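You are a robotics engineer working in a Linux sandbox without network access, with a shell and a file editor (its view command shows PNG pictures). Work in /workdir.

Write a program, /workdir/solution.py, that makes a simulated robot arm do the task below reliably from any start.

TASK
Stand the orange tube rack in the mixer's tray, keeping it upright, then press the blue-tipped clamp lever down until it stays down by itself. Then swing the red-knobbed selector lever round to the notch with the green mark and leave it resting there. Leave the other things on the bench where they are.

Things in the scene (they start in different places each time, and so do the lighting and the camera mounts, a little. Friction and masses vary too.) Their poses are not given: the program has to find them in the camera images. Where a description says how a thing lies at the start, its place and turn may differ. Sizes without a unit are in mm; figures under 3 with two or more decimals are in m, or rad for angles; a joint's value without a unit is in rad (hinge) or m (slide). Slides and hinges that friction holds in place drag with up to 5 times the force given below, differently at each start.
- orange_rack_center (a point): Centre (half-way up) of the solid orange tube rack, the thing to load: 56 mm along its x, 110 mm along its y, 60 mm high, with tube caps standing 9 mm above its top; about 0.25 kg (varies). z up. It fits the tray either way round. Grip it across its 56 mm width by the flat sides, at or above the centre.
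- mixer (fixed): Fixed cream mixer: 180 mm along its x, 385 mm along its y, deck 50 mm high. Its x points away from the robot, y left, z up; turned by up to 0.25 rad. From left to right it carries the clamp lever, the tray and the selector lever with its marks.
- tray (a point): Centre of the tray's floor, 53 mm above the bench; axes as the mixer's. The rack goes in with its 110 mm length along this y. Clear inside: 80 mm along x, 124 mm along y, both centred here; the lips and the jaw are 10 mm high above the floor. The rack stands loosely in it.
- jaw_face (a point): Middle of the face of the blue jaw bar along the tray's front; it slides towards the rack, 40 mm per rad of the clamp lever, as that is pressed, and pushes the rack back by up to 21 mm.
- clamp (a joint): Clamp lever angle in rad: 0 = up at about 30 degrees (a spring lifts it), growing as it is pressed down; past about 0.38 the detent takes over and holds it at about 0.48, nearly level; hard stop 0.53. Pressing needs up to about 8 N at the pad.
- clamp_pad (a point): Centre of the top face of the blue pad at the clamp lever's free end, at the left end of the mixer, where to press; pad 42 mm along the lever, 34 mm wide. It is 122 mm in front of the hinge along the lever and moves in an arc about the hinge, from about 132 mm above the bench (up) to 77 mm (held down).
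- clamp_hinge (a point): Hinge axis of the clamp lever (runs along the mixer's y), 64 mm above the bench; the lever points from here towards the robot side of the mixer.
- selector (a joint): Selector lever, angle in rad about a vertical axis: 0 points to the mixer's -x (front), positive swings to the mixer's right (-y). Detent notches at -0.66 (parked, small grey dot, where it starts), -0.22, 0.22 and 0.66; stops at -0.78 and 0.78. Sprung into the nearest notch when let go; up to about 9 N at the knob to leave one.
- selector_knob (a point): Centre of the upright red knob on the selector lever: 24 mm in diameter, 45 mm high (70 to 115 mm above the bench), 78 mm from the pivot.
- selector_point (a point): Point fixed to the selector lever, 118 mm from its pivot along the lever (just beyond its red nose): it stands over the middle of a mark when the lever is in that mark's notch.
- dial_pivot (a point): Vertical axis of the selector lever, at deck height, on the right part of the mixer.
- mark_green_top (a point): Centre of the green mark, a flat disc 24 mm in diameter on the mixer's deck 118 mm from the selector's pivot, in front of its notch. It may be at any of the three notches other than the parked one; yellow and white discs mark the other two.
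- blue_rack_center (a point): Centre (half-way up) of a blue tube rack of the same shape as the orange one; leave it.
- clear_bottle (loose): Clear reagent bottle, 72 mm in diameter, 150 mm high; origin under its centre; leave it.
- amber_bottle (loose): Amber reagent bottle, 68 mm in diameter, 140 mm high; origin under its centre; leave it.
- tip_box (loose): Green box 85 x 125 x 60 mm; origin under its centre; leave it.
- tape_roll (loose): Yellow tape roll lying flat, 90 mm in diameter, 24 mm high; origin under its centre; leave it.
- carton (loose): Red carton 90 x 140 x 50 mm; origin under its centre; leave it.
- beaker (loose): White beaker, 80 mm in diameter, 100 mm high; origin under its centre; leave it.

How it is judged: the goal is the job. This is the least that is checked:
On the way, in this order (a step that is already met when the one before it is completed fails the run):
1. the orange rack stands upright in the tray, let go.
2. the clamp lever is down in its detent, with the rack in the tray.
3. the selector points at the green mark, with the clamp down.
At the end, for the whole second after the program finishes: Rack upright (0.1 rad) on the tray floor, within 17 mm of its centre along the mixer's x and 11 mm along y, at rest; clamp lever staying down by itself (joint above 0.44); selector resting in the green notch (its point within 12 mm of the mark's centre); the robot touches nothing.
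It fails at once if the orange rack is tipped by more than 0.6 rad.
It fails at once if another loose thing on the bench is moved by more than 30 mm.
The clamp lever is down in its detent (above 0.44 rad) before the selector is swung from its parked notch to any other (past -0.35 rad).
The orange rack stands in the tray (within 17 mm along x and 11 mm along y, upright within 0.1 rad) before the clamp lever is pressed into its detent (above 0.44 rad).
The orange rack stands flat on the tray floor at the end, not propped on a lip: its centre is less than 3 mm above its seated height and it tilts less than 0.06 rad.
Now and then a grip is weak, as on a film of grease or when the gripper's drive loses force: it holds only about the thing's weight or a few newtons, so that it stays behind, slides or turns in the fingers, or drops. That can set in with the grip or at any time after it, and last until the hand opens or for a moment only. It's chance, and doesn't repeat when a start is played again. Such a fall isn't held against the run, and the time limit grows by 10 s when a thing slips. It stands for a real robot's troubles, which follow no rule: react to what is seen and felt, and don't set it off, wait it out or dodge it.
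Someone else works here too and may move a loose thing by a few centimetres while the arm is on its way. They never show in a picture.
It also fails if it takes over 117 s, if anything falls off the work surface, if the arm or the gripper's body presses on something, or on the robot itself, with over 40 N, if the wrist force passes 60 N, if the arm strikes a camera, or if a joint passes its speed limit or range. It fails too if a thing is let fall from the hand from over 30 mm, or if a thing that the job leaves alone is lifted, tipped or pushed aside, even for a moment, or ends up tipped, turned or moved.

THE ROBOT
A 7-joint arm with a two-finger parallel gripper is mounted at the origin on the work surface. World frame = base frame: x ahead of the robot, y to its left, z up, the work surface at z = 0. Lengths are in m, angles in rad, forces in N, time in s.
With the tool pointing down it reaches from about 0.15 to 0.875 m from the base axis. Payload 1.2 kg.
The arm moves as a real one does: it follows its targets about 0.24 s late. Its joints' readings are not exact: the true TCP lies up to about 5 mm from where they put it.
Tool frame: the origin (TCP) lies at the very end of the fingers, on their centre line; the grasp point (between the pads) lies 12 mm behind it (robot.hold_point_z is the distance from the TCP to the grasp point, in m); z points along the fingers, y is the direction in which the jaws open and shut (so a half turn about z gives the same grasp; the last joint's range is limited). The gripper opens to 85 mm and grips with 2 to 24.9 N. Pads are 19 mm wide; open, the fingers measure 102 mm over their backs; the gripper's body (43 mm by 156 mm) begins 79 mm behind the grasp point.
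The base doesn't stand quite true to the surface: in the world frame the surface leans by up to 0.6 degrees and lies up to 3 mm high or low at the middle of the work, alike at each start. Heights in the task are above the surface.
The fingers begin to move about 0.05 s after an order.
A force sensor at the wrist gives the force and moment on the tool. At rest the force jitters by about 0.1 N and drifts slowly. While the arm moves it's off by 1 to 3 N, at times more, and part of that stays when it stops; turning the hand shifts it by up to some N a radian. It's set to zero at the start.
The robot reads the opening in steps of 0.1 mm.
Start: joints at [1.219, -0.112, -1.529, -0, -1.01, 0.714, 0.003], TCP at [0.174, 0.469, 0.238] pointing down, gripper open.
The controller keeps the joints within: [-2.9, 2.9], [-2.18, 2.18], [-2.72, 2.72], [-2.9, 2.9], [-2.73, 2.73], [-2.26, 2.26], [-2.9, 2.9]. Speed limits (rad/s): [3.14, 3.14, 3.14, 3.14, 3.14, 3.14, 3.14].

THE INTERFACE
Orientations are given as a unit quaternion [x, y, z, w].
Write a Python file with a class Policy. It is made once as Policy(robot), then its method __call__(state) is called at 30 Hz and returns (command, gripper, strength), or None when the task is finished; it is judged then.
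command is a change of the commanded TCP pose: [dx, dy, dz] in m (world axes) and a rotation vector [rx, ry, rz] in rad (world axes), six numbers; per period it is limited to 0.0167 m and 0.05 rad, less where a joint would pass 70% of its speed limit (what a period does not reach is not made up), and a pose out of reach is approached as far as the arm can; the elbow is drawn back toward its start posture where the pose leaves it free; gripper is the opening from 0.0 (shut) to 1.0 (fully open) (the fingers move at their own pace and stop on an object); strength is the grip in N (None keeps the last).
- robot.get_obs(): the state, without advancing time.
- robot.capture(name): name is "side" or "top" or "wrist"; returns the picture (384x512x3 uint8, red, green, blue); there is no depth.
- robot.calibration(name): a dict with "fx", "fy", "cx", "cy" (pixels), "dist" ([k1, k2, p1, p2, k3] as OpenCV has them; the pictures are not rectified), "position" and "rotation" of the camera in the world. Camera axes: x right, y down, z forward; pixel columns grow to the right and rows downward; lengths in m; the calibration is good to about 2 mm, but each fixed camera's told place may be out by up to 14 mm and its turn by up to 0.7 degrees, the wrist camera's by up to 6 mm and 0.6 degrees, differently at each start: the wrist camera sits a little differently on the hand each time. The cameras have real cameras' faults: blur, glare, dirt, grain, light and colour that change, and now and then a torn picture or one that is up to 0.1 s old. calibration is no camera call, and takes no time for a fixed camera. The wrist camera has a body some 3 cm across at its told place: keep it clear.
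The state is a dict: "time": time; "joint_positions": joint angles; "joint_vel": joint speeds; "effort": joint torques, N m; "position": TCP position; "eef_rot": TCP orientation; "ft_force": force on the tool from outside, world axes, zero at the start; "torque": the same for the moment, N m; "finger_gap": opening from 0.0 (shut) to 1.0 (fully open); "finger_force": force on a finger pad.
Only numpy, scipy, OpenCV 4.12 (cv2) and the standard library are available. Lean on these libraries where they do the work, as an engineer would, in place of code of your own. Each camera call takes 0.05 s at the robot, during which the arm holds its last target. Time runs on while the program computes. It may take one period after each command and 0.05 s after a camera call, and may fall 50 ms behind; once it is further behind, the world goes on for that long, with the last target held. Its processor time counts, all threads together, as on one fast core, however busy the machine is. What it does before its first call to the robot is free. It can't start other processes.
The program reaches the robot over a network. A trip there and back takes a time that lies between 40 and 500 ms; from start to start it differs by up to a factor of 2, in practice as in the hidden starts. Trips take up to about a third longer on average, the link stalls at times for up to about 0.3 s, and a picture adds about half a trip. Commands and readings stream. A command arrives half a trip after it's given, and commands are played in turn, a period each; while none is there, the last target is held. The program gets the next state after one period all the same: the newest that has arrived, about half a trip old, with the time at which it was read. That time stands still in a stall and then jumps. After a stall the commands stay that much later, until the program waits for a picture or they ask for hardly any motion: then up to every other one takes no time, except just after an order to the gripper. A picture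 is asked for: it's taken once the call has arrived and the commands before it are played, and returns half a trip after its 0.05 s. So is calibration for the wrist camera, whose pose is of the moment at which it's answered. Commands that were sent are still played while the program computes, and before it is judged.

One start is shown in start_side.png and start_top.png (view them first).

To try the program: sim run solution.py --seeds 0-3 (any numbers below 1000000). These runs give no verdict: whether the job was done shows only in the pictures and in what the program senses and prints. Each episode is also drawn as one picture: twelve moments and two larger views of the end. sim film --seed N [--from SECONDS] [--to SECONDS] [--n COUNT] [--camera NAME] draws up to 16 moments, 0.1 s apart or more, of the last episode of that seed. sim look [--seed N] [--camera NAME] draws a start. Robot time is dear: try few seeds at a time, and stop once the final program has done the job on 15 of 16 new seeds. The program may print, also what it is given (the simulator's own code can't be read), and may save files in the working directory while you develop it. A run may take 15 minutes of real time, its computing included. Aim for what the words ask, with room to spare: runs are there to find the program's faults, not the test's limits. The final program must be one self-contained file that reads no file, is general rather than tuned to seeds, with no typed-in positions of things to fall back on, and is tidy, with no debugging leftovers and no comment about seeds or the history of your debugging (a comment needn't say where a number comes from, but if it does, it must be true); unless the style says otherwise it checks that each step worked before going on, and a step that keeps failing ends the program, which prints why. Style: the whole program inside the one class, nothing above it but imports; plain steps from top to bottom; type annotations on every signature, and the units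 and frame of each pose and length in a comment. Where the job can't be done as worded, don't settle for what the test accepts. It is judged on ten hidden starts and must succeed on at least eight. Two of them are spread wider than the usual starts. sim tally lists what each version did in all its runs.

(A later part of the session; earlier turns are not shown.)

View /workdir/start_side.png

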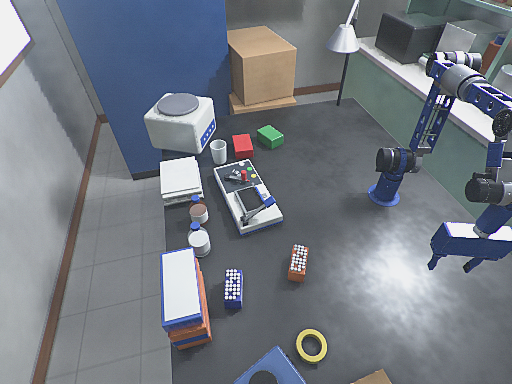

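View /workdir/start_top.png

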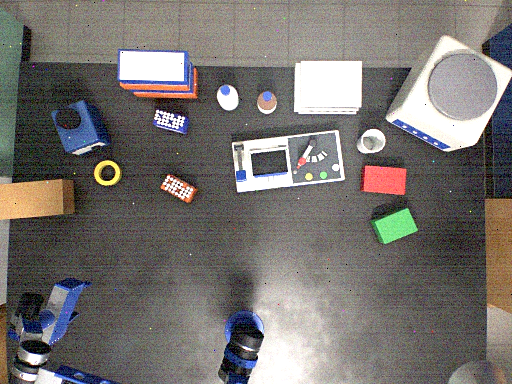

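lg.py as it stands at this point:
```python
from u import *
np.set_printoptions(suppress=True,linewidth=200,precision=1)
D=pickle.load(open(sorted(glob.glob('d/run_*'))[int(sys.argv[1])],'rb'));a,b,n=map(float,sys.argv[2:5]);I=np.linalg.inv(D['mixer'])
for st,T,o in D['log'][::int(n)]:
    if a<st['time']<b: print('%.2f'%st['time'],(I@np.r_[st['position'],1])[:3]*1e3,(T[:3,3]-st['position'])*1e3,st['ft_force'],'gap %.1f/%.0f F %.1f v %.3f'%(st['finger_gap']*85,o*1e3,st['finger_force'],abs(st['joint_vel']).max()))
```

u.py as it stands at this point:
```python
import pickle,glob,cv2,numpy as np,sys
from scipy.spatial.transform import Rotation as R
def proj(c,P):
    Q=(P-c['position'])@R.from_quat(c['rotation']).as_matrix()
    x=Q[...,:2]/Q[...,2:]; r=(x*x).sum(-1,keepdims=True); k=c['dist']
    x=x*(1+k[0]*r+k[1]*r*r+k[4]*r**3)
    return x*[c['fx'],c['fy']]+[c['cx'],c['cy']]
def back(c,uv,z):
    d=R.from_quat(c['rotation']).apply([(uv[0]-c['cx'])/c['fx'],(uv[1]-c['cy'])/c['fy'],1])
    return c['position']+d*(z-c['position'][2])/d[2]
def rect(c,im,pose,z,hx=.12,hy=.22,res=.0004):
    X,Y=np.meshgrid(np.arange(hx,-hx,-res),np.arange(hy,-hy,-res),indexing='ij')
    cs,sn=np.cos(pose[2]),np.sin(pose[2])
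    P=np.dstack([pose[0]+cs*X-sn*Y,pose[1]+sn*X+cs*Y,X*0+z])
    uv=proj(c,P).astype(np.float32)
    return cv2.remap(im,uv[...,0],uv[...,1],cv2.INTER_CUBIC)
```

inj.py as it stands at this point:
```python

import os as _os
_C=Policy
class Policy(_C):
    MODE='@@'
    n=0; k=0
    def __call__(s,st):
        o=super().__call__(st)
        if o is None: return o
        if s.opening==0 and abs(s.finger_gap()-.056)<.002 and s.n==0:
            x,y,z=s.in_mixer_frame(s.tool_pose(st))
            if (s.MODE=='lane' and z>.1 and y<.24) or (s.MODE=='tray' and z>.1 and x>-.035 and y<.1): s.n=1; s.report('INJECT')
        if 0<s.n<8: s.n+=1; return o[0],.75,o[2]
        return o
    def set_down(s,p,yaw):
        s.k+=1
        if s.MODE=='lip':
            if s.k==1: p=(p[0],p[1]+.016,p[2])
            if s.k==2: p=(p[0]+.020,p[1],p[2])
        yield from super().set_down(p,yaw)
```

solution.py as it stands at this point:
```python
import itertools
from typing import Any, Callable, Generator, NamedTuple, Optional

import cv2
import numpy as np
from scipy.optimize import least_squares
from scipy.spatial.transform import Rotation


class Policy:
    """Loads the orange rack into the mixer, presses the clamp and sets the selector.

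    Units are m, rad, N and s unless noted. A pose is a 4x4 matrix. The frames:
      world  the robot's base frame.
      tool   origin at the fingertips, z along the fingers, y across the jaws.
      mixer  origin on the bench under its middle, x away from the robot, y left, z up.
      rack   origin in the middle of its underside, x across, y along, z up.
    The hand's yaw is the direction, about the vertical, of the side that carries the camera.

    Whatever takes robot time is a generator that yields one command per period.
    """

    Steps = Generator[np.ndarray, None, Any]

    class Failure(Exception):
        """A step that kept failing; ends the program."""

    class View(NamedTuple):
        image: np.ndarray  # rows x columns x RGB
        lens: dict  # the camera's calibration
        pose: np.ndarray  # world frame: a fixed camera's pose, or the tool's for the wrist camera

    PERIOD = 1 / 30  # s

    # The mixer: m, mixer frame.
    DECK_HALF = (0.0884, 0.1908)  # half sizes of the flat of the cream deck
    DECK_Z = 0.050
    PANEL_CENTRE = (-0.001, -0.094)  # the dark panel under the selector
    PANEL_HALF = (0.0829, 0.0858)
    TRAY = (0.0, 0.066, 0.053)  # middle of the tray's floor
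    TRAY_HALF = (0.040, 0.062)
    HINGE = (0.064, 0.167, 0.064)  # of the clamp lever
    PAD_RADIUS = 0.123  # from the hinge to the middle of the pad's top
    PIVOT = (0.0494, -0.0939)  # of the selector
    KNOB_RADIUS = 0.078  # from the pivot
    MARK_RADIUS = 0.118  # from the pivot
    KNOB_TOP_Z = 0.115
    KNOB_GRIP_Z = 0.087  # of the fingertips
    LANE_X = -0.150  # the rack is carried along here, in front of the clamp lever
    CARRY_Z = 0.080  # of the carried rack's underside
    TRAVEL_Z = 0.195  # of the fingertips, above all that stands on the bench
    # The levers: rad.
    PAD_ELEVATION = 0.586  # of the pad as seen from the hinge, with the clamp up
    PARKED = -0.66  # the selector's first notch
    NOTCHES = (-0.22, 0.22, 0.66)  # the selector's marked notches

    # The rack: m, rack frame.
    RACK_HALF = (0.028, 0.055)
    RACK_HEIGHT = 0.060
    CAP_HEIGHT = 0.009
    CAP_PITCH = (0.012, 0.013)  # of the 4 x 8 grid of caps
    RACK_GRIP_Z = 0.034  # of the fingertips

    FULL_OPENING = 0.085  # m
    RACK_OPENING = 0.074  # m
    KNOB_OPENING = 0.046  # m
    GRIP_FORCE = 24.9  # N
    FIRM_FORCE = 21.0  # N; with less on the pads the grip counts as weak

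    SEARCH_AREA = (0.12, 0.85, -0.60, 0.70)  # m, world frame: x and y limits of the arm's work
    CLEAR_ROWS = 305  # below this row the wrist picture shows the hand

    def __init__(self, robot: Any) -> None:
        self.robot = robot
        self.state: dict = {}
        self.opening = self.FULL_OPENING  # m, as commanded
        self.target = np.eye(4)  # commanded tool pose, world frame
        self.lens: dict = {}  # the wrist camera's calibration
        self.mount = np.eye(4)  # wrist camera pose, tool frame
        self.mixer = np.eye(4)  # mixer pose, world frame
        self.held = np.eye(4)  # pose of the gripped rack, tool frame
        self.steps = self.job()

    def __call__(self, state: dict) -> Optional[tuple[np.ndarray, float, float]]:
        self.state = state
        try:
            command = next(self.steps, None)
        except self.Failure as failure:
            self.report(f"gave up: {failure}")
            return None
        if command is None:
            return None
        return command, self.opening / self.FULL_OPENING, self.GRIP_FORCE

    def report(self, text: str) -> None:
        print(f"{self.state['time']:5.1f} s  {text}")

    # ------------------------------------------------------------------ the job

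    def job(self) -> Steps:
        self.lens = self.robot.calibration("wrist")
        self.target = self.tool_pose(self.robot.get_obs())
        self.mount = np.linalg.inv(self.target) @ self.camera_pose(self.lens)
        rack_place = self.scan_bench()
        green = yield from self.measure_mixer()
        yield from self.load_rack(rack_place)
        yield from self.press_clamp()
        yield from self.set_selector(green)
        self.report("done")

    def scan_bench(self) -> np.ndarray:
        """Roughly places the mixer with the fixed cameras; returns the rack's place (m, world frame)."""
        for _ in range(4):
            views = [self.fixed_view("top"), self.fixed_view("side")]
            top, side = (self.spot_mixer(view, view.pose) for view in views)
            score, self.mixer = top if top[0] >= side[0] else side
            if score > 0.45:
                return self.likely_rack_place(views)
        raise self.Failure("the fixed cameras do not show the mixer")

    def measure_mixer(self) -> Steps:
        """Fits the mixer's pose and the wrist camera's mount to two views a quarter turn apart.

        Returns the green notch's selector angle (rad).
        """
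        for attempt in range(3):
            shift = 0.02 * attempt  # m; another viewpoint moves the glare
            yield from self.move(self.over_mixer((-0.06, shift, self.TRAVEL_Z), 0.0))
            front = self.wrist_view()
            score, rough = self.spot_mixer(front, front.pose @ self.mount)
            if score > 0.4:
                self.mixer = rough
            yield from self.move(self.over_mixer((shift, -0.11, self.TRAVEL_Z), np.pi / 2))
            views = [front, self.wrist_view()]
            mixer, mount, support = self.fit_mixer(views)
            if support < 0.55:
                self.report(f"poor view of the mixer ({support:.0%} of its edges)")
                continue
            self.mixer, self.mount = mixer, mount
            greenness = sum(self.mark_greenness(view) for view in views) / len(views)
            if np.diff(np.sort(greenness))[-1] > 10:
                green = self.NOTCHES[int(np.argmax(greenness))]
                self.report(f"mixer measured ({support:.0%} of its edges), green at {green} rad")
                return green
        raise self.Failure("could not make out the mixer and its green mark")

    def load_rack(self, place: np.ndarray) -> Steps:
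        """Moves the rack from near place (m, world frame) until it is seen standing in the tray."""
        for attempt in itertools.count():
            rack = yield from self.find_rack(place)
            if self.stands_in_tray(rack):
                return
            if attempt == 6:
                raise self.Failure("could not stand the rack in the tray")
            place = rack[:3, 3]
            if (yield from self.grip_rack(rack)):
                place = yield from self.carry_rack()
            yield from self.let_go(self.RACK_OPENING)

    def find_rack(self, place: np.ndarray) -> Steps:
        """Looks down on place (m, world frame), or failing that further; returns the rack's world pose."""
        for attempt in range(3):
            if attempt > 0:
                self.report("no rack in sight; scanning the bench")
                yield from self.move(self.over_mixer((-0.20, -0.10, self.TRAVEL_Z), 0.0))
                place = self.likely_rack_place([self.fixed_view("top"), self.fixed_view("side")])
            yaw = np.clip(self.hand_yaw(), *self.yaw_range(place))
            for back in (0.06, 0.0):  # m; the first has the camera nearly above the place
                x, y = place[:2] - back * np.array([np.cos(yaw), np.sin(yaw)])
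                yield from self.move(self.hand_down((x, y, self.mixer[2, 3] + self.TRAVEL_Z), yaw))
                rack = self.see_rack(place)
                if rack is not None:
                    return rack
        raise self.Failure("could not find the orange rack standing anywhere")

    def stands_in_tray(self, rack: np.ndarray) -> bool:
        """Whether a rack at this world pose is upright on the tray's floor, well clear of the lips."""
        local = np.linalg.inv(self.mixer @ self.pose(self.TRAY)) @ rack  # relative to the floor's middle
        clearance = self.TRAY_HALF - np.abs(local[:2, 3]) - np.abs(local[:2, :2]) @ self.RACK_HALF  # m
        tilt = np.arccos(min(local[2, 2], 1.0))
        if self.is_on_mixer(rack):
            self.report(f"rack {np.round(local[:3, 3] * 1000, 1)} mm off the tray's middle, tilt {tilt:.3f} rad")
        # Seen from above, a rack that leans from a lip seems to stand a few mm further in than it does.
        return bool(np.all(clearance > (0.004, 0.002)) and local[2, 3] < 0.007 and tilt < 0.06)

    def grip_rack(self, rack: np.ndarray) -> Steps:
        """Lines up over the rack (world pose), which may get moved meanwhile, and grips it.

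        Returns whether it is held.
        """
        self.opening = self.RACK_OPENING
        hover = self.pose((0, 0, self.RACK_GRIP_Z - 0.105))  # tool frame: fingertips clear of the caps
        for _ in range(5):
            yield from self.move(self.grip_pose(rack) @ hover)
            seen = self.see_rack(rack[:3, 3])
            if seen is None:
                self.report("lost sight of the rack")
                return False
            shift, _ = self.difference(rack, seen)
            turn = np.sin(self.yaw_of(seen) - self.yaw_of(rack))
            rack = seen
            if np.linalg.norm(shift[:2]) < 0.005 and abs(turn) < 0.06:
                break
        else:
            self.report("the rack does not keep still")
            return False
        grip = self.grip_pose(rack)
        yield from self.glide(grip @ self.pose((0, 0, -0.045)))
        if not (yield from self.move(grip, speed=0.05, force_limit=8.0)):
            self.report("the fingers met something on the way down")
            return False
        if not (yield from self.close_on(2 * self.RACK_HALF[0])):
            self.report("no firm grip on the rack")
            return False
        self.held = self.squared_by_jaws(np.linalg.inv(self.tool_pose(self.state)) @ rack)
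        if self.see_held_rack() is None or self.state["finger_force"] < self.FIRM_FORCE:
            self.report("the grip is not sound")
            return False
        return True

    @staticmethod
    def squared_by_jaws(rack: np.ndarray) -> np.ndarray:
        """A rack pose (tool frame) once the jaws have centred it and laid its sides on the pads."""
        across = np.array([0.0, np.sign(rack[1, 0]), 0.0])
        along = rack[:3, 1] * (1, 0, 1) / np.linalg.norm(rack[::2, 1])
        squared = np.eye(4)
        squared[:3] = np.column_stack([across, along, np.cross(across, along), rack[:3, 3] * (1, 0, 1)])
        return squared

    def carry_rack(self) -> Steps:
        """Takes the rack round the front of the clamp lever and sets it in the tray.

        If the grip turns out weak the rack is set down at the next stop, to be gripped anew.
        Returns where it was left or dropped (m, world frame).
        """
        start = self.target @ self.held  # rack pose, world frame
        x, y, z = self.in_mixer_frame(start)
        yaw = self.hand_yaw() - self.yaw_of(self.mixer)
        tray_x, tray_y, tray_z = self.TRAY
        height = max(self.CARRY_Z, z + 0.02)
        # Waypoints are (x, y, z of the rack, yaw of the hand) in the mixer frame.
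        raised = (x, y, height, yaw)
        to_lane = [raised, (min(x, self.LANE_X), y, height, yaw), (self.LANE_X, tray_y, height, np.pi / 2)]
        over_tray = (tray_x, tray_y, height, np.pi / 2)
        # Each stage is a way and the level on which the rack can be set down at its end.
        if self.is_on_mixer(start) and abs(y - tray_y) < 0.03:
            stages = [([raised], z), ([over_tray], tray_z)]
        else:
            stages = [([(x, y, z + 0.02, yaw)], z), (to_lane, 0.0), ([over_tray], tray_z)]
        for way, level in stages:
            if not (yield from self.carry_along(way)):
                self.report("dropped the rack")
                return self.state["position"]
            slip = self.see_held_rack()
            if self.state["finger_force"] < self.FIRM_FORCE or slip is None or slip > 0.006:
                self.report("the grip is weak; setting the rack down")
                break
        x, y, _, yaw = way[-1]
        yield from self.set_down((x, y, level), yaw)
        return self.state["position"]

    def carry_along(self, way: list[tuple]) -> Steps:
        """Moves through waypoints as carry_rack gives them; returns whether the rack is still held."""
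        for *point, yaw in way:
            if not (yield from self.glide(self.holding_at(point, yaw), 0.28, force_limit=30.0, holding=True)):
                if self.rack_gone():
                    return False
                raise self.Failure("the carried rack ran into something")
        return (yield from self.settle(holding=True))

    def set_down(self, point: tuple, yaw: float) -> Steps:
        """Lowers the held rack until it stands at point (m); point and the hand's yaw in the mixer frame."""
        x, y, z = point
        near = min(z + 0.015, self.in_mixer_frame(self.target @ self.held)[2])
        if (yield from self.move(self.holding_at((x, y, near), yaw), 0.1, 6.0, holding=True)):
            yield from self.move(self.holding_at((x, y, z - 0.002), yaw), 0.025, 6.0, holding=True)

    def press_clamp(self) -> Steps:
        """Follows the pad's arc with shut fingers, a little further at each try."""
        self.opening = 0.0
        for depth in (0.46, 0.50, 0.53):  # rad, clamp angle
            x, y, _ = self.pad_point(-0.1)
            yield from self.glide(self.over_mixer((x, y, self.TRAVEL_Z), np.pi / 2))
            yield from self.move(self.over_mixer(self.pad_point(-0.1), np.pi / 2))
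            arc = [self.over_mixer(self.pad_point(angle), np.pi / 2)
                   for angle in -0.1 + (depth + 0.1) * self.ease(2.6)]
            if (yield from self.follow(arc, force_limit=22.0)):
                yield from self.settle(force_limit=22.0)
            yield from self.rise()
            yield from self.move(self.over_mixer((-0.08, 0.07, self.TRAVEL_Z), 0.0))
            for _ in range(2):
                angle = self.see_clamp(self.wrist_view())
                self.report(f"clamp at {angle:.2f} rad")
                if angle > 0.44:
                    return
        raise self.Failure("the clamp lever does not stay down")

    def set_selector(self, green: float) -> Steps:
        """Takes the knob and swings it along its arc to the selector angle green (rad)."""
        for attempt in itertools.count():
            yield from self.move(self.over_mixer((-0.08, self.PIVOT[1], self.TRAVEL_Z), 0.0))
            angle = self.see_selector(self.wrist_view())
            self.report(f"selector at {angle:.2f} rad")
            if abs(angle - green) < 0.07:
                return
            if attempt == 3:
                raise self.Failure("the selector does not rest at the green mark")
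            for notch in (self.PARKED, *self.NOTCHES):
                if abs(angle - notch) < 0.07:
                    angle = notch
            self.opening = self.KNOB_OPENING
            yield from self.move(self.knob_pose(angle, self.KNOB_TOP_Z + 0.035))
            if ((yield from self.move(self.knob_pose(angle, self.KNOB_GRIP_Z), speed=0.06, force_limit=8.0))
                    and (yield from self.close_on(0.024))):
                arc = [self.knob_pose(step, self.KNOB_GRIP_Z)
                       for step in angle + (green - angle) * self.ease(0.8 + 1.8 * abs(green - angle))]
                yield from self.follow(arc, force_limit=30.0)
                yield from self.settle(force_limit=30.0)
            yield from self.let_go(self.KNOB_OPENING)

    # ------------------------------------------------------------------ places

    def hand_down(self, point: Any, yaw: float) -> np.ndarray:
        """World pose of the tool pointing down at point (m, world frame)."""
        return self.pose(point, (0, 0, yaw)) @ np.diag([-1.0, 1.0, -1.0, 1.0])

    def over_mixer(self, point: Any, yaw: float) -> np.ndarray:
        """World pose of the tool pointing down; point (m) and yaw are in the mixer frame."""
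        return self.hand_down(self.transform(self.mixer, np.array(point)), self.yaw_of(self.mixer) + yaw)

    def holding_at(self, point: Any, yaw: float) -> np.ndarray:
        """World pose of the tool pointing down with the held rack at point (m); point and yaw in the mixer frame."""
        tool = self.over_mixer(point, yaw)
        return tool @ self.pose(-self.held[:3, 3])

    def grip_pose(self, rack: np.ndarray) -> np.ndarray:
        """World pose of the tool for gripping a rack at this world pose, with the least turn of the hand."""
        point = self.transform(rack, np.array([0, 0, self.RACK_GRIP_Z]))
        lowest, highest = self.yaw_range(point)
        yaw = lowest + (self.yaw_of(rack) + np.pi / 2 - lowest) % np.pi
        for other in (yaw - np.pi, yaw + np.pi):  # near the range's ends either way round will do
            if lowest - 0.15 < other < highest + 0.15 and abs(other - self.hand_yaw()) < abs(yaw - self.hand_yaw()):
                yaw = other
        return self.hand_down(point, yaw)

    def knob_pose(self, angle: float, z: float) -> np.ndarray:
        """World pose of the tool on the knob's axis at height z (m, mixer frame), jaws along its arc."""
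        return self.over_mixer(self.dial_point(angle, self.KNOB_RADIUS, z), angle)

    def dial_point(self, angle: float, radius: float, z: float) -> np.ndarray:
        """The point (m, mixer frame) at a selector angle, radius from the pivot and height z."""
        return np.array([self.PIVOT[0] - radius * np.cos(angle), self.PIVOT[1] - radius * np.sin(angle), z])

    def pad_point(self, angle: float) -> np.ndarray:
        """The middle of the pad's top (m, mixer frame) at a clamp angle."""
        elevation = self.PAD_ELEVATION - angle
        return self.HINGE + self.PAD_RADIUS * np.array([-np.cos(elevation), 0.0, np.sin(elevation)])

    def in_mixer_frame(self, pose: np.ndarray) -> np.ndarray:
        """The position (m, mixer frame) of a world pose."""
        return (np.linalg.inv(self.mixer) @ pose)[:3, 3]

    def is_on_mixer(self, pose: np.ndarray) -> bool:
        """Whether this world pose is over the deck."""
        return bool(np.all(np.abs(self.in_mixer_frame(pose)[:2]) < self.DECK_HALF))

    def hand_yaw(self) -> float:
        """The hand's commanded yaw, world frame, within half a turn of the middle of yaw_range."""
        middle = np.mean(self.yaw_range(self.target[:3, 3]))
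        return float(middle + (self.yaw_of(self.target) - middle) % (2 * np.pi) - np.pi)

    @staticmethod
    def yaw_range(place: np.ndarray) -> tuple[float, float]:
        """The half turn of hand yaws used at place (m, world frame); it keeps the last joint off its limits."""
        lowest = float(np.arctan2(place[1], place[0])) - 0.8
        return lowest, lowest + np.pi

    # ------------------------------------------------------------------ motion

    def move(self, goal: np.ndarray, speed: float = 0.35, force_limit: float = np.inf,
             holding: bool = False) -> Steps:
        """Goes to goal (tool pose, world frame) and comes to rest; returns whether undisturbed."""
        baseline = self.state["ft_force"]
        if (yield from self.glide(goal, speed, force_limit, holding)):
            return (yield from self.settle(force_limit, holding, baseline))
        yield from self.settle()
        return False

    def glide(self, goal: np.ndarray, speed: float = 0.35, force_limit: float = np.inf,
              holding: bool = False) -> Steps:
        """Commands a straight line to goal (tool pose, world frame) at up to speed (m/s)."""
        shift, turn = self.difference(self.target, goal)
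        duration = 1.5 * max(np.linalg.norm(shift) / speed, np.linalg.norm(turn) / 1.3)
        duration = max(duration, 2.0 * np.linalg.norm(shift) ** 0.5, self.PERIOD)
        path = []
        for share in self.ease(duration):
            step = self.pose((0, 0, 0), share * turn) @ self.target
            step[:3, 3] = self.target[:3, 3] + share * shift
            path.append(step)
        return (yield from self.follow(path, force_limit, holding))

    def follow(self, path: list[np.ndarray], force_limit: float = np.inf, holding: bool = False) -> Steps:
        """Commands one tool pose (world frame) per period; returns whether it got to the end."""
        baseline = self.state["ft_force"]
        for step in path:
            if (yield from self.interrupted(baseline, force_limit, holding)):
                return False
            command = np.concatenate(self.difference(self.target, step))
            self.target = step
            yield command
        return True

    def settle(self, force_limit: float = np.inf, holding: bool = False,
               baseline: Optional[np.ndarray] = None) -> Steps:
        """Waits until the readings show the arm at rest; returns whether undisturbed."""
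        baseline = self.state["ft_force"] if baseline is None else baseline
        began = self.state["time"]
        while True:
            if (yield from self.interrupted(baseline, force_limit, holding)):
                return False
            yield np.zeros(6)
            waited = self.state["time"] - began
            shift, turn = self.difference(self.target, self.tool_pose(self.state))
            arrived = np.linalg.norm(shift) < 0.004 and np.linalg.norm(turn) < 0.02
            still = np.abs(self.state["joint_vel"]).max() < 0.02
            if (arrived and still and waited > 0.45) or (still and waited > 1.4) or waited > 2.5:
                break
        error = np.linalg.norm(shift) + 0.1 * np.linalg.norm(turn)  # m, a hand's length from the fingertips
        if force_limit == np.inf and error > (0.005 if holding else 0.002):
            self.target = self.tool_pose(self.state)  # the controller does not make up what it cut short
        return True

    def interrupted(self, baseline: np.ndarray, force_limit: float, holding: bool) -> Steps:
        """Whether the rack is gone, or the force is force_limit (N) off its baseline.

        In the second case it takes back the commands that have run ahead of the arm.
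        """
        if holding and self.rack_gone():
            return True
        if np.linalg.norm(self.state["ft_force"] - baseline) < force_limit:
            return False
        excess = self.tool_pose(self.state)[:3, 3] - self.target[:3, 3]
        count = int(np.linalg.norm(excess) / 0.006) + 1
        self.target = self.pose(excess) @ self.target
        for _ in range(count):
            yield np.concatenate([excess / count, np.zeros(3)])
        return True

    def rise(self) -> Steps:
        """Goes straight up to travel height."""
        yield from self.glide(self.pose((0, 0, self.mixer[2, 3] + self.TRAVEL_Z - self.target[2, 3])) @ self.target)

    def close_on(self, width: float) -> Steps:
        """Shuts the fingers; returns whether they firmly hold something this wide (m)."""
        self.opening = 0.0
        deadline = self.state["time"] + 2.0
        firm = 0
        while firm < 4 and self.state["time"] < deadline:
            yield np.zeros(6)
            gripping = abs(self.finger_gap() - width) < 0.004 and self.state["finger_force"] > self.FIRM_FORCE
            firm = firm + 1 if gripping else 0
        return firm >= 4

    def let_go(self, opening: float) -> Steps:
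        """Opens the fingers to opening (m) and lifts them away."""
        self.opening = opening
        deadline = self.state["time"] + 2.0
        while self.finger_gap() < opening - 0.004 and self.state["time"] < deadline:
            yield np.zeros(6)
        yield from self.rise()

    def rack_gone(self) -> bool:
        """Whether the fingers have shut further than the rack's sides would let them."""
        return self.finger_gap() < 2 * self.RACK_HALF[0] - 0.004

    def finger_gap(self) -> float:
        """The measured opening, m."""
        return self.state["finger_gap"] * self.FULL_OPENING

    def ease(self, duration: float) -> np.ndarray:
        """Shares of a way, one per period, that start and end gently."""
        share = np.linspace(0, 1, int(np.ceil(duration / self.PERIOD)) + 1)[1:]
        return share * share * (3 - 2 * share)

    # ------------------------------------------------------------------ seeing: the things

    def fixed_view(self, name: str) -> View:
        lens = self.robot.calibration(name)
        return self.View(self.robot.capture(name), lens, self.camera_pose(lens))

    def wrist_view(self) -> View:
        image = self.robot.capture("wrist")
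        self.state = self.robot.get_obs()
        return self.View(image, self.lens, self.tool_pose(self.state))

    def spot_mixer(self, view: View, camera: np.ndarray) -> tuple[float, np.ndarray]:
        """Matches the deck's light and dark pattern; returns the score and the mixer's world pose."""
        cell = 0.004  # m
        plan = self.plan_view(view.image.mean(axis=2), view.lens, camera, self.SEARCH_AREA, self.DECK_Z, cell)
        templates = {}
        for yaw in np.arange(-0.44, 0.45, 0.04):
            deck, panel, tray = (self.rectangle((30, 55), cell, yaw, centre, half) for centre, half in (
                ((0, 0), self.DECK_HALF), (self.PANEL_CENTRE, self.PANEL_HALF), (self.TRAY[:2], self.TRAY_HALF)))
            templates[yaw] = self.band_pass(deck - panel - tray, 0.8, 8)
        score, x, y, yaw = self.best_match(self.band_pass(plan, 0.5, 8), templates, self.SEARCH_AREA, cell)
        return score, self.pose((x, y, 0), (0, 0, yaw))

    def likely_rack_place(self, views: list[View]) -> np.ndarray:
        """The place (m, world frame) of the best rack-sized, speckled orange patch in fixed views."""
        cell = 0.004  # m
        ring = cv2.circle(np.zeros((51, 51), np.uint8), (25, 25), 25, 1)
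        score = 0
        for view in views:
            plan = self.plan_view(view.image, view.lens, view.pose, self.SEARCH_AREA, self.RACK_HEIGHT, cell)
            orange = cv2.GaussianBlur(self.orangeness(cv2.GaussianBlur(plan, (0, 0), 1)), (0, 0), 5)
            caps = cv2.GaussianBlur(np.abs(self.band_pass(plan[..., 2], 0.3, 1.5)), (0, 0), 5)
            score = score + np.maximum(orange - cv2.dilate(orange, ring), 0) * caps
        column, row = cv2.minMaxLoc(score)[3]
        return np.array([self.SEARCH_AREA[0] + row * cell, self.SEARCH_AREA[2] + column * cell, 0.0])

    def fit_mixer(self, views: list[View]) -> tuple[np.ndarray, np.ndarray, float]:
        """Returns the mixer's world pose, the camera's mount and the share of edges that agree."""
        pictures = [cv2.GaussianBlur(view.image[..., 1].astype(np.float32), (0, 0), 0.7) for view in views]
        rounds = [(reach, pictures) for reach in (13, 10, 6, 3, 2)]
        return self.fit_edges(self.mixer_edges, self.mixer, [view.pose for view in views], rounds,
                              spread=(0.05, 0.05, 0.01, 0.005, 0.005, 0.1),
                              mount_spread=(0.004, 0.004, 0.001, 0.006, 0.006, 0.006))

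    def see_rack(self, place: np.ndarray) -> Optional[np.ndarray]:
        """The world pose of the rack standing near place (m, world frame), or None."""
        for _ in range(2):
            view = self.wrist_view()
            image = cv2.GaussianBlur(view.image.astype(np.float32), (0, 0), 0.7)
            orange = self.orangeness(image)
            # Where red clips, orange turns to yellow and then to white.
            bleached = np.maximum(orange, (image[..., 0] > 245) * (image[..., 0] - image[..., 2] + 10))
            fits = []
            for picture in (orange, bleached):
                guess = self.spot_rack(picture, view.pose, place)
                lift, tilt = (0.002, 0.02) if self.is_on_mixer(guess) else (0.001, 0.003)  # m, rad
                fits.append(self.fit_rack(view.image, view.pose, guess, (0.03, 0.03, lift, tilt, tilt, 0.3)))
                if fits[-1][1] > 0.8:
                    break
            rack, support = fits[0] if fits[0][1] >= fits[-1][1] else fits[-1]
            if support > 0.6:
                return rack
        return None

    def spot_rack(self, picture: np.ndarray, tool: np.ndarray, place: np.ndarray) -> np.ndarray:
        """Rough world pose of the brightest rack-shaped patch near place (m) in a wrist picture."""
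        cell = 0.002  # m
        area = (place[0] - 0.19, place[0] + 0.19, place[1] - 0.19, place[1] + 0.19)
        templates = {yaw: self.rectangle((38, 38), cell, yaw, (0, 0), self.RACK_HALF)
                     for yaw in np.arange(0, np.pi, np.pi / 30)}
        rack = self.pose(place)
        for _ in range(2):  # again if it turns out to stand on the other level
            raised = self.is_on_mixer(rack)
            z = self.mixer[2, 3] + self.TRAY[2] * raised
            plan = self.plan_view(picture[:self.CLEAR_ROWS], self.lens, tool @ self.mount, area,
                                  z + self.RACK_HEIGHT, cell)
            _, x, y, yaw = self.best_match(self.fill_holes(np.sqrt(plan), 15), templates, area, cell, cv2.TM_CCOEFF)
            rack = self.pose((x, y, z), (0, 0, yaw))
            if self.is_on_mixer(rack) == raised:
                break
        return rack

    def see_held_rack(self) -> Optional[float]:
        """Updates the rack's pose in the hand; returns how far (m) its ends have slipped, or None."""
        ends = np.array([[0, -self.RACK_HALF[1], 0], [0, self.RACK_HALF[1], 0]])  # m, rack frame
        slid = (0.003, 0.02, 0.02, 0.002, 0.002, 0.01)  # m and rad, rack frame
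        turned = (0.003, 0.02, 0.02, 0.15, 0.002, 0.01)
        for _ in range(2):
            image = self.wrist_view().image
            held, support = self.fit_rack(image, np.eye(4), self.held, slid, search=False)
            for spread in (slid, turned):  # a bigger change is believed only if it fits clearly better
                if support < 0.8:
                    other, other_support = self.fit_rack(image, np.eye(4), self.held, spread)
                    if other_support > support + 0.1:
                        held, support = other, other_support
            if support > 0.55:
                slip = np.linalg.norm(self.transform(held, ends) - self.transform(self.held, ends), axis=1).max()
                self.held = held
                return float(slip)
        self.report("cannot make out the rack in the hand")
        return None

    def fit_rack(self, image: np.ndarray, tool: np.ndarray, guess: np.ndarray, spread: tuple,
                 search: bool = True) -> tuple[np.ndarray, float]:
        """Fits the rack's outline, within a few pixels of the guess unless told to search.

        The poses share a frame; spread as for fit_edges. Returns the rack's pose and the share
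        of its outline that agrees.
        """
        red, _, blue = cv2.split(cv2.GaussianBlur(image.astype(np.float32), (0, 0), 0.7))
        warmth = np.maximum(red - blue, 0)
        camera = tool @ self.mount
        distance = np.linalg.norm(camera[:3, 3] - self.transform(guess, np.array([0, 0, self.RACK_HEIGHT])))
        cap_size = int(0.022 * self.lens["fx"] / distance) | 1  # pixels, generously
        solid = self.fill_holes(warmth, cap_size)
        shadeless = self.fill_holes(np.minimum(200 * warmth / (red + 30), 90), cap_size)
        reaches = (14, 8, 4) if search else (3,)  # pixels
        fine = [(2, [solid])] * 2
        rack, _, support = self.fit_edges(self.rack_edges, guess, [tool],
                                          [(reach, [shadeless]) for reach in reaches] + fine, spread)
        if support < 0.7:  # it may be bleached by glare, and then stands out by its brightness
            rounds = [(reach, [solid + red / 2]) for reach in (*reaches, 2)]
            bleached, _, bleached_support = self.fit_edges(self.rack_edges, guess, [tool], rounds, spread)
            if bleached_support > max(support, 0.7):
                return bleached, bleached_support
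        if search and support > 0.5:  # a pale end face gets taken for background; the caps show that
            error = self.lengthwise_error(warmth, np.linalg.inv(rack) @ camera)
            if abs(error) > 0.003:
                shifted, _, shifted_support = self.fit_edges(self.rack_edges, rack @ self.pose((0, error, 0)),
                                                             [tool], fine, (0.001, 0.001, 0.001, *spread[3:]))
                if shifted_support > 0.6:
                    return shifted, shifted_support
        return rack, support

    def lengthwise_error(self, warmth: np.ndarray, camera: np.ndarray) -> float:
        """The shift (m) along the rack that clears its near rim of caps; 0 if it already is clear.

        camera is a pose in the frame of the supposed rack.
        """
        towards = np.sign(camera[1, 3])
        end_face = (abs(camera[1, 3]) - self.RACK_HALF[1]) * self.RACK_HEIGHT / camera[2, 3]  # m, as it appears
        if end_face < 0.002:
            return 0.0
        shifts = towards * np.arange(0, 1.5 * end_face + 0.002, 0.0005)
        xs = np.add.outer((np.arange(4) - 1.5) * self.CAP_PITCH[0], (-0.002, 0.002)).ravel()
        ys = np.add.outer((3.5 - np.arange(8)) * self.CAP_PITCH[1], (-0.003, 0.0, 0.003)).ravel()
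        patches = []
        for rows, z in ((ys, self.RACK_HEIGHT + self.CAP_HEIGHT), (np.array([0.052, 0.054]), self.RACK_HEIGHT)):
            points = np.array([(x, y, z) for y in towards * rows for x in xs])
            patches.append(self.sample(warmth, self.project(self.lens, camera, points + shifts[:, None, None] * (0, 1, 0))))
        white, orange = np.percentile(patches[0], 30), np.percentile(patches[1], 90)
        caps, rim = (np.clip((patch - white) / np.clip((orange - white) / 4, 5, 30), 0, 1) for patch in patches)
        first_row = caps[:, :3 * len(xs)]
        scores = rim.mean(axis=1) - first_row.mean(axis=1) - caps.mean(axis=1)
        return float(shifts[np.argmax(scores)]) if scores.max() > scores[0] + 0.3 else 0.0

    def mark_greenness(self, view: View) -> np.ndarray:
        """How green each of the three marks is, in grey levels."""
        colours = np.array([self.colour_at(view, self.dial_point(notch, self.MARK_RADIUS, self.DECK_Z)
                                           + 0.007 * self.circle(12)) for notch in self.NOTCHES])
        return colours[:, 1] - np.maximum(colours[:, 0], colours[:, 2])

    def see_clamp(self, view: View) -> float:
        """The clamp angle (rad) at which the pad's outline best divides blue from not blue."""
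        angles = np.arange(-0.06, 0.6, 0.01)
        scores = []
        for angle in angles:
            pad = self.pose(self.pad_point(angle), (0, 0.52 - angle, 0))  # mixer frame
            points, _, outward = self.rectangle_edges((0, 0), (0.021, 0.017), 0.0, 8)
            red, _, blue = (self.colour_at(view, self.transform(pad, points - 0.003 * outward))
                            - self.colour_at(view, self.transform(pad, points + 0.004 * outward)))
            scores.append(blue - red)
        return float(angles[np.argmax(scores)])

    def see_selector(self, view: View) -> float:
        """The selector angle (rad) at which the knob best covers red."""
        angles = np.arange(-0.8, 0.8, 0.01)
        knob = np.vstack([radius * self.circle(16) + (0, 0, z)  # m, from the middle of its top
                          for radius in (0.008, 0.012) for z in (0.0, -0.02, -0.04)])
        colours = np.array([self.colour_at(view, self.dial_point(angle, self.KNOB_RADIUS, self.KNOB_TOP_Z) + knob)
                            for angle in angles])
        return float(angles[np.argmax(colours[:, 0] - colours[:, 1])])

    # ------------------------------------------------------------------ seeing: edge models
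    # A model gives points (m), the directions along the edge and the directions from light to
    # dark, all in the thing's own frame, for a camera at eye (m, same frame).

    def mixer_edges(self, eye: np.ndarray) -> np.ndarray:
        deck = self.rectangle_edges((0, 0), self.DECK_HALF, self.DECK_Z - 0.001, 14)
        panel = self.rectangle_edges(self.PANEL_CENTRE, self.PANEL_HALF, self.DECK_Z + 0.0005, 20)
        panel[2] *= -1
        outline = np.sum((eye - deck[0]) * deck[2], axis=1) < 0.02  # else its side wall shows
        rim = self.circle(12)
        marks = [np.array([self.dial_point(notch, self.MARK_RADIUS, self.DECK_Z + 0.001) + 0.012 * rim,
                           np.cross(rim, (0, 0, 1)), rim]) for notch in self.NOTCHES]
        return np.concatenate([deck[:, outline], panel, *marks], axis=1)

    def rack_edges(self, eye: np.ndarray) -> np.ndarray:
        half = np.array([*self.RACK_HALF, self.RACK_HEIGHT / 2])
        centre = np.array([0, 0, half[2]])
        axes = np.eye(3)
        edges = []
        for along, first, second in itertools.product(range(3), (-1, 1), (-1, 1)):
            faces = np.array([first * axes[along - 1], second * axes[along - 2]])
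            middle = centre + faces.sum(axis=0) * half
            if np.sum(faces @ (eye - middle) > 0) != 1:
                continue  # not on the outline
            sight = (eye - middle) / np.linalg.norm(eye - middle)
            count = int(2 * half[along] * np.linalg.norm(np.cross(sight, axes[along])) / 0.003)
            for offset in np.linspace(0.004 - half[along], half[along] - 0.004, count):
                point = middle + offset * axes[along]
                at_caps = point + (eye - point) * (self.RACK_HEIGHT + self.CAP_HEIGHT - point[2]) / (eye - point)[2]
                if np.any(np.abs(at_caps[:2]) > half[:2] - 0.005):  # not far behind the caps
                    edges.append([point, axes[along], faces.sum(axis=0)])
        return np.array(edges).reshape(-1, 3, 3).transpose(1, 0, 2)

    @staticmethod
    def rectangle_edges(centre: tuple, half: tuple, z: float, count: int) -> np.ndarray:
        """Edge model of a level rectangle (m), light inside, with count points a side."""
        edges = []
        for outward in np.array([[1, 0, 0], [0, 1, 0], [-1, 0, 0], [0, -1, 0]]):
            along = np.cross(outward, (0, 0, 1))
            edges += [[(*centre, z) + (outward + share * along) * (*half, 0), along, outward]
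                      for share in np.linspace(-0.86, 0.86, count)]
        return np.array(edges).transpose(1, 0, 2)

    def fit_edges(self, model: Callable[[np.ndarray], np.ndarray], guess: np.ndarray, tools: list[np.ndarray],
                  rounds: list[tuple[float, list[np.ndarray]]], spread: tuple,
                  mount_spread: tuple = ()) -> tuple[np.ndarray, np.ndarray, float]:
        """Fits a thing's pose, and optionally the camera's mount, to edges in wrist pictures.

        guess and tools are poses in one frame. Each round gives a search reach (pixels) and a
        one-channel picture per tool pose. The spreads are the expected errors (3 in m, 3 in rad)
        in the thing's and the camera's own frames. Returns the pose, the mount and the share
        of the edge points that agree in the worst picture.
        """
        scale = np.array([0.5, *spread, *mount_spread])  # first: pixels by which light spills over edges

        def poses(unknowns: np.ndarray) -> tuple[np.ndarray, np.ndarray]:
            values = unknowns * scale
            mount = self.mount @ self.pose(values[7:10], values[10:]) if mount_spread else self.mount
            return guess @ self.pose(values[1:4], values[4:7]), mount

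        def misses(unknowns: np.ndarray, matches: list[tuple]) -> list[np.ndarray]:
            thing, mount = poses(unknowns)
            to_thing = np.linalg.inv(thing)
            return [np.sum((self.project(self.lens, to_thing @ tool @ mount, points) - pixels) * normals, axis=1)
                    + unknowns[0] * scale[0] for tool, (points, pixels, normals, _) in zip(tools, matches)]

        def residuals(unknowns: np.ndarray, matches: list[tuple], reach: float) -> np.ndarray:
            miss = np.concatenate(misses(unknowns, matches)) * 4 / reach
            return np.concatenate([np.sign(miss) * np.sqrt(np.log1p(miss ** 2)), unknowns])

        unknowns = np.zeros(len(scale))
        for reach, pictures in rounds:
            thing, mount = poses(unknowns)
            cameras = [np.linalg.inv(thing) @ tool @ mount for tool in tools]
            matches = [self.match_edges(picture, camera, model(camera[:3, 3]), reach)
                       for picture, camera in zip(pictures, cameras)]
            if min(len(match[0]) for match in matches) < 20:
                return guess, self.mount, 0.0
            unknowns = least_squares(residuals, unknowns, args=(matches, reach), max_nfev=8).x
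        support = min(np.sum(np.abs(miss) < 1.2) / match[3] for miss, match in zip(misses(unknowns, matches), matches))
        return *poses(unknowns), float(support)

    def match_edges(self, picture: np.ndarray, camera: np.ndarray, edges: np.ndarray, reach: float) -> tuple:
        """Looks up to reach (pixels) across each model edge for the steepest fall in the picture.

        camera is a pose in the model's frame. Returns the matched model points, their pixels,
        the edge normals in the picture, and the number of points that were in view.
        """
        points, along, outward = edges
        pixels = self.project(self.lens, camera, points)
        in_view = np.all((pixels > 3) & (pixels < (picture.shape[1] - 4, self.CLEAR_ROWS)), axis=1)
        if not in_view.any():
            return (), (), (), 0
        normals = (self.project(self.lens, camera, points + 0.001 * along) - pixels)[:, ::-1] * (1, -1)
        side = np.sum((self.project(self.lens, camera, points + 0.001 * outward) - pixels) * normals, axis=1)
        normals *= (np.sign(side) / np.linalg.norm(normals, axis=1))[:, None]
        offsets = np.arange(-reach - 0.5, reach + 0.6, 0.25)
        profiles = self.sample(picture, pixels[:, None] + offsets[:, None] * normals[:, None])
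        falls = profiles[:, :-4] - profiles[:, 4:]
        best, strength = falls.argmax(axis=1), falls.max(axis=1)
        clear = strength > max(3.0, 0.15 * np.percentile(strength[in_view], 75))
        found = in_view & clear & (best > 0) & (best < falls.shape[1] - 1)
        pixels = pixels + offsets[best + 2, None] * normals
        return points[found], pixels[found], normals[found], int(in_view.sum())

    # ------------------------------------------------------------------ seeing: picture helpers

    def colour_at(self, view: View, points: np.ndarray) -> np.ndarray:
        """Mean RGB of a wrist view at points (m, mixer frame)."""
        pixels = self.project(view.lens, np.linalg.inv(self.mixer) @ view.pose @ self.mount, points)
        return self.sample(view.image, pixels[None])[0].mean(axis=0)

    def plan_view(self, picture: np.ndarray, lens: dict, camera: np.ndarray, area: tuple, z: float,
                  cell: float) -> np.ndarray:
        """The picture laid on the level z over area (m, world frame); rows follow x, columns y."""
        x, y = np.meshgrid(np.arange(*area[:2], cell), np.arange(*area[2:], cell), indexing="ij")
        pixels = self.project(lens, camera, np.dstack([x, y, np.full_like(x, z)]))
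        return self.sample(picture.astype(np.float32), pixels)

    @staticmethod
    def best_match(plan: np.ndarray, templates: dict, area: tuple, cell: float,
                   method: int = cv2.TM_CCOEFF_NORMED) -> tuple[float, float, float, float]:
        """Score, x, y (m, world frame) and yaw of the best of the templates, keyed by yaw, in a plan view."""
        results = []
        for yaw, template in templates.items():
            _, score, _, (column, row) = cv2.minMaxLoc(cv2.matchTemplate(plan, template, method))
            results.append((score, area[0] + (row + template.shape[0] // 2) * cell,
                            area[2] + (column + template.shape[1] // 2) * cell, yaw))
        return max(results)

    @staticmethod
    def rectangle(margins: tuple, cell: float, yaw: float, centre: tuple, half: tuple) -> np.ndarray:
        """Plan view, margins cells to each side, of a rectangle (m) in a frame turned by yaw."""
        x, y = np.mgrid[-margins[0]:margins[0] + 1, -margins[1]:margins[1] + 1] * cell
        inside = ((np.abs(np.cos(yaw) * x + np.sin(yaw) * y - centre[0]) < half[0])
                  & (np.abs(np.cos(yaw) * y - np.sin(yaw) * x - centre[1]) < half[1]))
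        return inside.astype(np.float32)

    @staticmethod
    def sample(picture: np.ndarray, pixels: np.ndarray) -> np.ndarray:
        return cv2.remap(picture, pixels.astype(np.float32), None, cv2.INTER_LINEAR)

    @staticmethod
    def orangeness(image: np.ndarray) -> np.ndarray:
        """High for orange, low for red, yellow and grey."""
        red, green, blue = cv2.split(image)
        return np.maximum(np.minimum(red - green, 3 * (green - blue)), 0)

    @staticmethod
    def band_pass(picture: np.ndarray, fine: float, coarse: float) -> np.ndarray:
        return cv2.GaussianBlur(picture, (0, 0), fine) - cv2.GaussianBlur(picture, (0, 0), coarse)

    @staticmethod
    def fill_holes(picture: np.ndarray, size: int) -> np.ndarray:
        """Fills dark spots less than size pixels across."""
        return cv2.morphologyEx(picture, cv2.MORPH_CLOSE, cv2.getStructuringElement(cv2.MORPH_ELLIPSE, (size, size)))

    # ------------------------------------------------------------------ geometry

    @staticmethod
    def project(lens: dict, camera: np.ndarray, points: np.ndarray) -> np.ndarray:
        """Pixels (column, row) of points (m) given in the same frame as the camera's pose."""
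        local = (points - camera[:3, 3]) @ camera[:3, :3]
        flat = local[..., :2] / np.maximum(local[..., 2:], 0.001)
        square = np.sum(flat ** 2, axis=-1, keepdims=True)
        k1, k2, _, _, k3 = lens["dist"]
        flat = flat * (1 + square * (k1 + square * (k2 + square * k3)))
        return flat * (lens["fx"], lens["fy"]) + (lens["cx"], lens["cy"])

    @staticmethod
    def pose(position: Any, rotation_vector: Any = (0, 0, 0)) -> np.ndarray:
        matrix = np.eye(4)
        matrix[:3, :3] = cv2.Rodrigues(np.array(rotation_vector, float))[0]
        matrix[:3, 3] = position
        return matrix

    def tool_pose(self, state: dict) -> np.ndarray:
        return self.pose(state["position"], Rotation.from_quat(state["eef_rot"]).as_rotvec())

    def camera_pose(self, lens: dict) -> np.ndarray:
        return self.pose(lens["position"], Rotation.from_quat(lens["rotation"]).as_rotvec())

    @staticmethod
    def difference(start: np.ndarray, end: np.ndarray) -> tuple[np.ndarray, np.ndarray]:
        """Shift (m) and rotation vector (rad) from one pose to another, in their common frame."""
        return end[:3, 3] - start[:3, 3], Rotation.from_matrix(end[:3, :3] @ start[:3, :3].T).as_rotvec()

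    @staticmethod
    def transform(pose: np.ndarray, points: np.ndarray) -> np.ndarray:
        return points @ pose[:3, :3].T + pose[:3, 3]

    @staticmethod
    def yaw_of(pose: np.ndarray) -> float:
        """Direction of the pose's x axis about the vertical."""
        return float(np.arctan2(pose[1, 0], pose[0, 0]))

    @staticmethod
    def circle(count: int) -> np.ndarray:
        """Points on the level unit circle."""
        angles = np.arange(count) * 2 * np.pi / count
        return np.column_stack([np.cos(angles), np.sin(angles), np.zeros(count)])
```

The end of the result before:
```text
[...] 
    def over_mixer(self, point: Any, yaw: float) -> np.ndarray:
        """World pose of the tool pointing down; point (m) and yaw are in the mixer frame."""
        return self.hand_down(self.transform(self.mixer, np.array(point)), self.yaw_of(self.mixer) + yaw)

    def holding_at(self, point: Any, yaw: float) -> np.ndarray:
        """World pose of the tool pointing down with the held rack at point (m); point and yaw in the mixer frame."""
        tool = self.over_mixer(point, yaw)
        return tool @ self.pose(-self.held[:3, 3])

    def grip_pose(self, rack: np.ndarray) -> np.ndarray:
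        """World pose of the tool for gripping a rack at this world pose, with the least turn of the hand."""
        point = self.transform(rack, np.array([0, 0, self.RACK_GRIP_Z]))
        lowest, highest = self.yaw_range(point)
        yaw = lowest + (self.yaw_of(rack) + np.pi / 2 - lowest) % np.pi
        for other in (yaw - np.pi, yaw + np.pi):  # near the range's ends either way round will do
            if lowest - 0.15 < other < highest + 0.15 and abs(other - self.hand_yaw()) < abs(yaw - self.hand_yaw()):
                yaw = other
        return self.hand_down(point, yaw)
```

```bash
cd /workdir; python3 lg.py -1 48.5 51.5 8; python3 lg.py -1 78 80.5 10; python3 - <<'E'
from u import *
D=pickle.load(open(sorted(glob.glob('d/run_*'))[-1],'rb'))
o=[v[1][40:300,130:390,::-1] for v in D['views'] if v[0]>43]
o=[o[0],o[1],o[-5],o[-4],o[-3]]
cv2.imwrite('d/a.png',cv2.resize(np.hstack(o),None,fx=1.5,fy=1.5))
E
```

View /workdir/d/a.png

```text
48.54 [ 12.9  62.8 101.9] [  0.   -0.4 -16. ] [-0.4 -0.5 -0.1] gap 74.0/74 F 0.0 v 0.063
48.85 [12.9 62.8 89.9] [ 0.1 -0.4 -4.1] [-0.5 -0.1  0.3] gap 74.0/74 F 0.0 v 0.039
49.12 [12.9 62.9 85.7] [ 0.  -0.4  0.2] [-0.2  0.   0.2] gap 74.0/0 F 0.0 v 0.007
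49.40 [13.  62.9 85.1] [ 0.  -0.4  0.8] [-0.2  0.1  0.4] gap 70.4/0 F 0.0 v 0.002
49.62 [15.2 63.1 85.1] [-2.2 -0.1  0.8] [ 1.1 -0.3 -0.5] gap 61.4/0 F 23.0 v 0.010
49.89 [13.9 63.  85. ] [-0.9 -0.3  0.9] [ 0.9 -0.3 -0.8] gap 61.4/0 F 23.0 v 0.005
50.17 [13.3 62.9 85. ] [-0.4 -0.4  0.9] [ 1.1 -0.3 -0.4] gap 61.4/0 F 23.0 v 0.002
50.46 [13.1 62.9 85. ] [-0.1 -0.5  0.9] [ 1.2 -0.3 -0.4] gap 61.4/0 F 23.0 v 0.002
50.75 [13.1 62.9 84.9] [-0.1 -0.5  1. ] [ 1.3 -0.3  0.2] gap 61.4/0 F 23.0 v 0.001
50.98 [13.1 62.9 84.9] [-0.1 -0.5  0.9] [ 1.2 -0.5  0.2] gap 61.4/0 F 23.0 v 0.001
51.23 [13.1 62.9 84.9] [-0.1 -0.5  1. ] [ 1.3 -0.3  0.3] gap 61.4/74 F 23.0 v 0.002
78.27 [ 8.  61.4 86.9] [ 0.  -0.1 -0.8] [-0.3 -0.2  0.1] gap 74.0/0 F 0.0 v 0.014
78.58 [ 8.1 61.5 85.7] [-0.1 -0.1  0.4] [ 0.  -0.   0.6] gap 74.0/0 F 0.0 v 0.002
78.92 [ 9.6 61.5 85.8] [-1.6  0.2  0.3] [ 1.  -0.2 -0.3] gap 60.4/0 F 23.2 v 0.001
79.21 [ 9.3 61.5 85.7] [-1.2  0.1  0.4] [ 1.2  0.1 -0.6] gap 60.4/0 F 23.2 v 0.007
79.57 [ 8.8 61.5 85.7] [-0.8  0.1  0.4] [ 1.7 -0.3 -0.4] gap 60.4/0 F 23.2 v 0.003
79.79 [ 8.4 61.4 85.7] [-0.3 -0.   0.4] [ 1.4 -0.3 -0. ] gap 60.4/0 F 23.2 v 0.001
80.24 [ 8.4 61.4 85.7] [-0.3 -0.   0.4] [ 1.7 -0.3 -0.2] gap 60.4/0 F 23.2 v 0.001
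```

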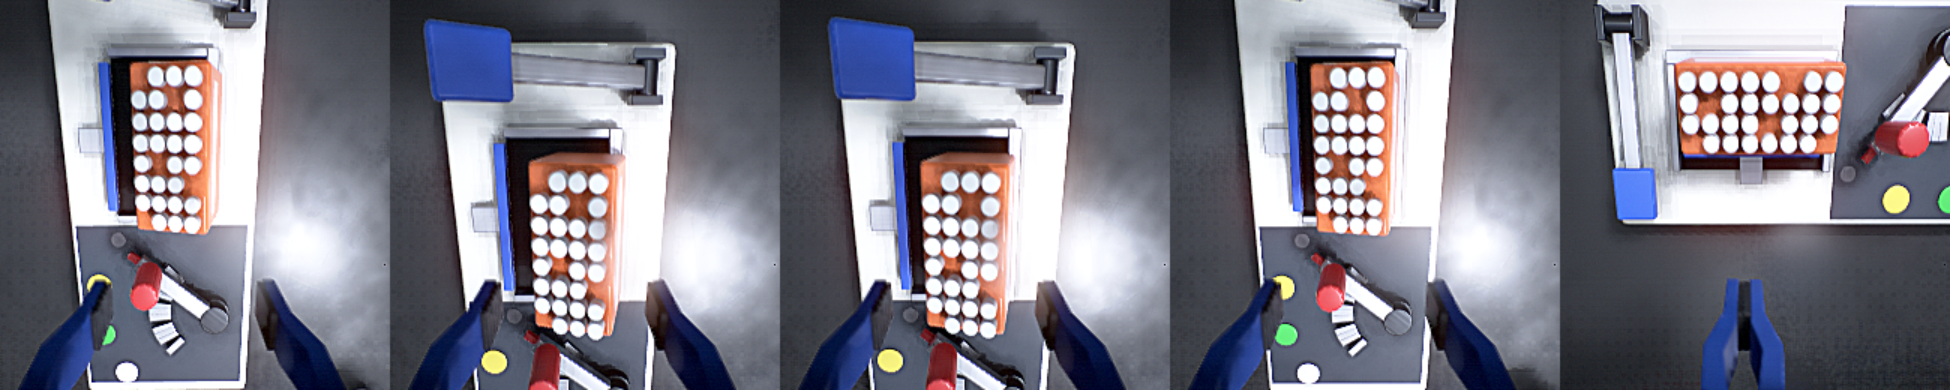

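```bash
cd /workdir; python3 - <<'E'
s=open('solution.py').read()
def rep(a,b):
    global s
    assert a in s,a
    s=s.replace(a,b)
rep("clearance > (0.004, 0.002)) and local[2, 3] < 0.007","clearance > (0.0065, 0.002)) and local[2, 3] < 0.004")
rep('''            stages = [([raised], z), ([over_tray], tray_z)]''','''            stages = [([raised, over_tray], tray_z)]''')
rep('''        """Shuts the fingers; returns whether they firmly hold something this wide (m)."""''','''        """Shuts the fingers; returns whether they firmly hold something this wide (m), even if it leans."""''')
rep('''            gripping = abs(self.finger_gap() - width) < 0.004 and self.state["finger_force"] > self.FIRM_FORCE
''','''            gripping = -0.003 < self.finger_gap() - width < 0.009 and self.state["finger_force"] > self.FIRM_FORCE
''')
rep("turned = (0.003, 0.02, 0.02, 0.15, 0.002, 0.01)","turned = (0.005, 0.02, 0.02, 0.15, 0.1, 0.01)")
rep('''            patches.append(self.sample(warmth, self.project(self.lens, camera, points + shifts[:, None, None] * (0, 1, 0))))
''','''            pixels = self.project(self.lens, camera, points + shifts[:, None, None] * (0, 1, 0))
            patches.append(self.sample(warmth, pixels))
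''')
rep('''        support = min(np.sum(np.abs(miss) < 1.2) / match[3] for miss, match in zip(misses(unknowns, matches), matches))
''','''        support = min(np.sum(np.abs(miss) < 1.2) / in_view
                      for miss, (*_, in_view) in zip(misses(unknowns, matches), matches))
''')
rep('''above all that stands on the bench''','''above the bottles and the levers''')
rep('''        """Follows the pad's arc with shut fingers, a little further at each try."""
        self.opening = 0.0
        for depth in (0.46, 0.50, 0.53):  # rad, clamp angle
            x, y, _ = self.pad_point(-0.1)
            yield from self.glide(self.over_mixer((x, y, self.TRAVEL_Z), np.pi / 2))
            yield from self.move(self.over_mixer(self.pad_point(-0.1), np.pi / 2))
            arc = [self.over_mixer(self.pad_point(angle), np.pi / 2)
                   for angle in -0.1 + (depth + 0.1) * self.ease(2.6)]
''','''        """Follows the pad's arc with shut fingers, a little further at each try."""
        self.opening = 0.0
        start = -0.1  # rad, clamp angle: just above the pad
        for depth in (0.46, 0.50, 0.53):  # rad, clamp angle
            x, y, z = self.pad_point(start)
            yield from self.glide(self.over_mixer((x, y, self.TRAVEL_Z), np.pi / 2))
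            yield from self.move(self.over_mixer((x, y, z), np.pi / 2))
            arc = [self.over_mixer(self.pad_point(angle), np.pi / 2)
                   for angle in start + (depth - start) * self.ease(2.6)]
''')
open('solution.py','w').write(s)
E
sed -i 's/if s.k==1: p=(p\[0\],p\[1\]+.016,p\[2\])/pass/; s/if s.k==2: p=(p\[0\]+.020/if s.k==1: p=(p[0]+.020/' inj.py;  (cat solution.py tail.py; sed "s/@@/lip/" inj.py) > devi.py; sim run devi.py --seeds 16
```

```text
seed 16: ran (84.21 s, 1.0 s of it while the program computed)
  peaks (forces smoothed over 0.04 s; joint_speed as a share of its limit): {'wrist_N': 16.14, 'joint_speed': 0.44}; upsets: ['orange_rack was moved 20 mm at 11.0 s']
  printed:
      9.1 s  mixer measured (89% of its edges), green at -0.22 rad
     33.2 s  rack [14.3  1.2  3.3] mm off the tray's middle, tilt 0.011 rad
     47.0 s  rack [11.9  0.6  1.7] mm off the tray's middle, tilt 0.010 rad
     60.6 s  rack [-0.1  1.2  0.1] mm off the tray's middle, tilt 0.014 rad
     70.0 s  clamp at 0.54 rad
     72.2 s  selector at -0.68 rad
     82.7 s  selector at -0.24 rad
     82.7 s  done
seed 16 drawn, picture: /workdir/pics/film_24_16.png
1 run
```

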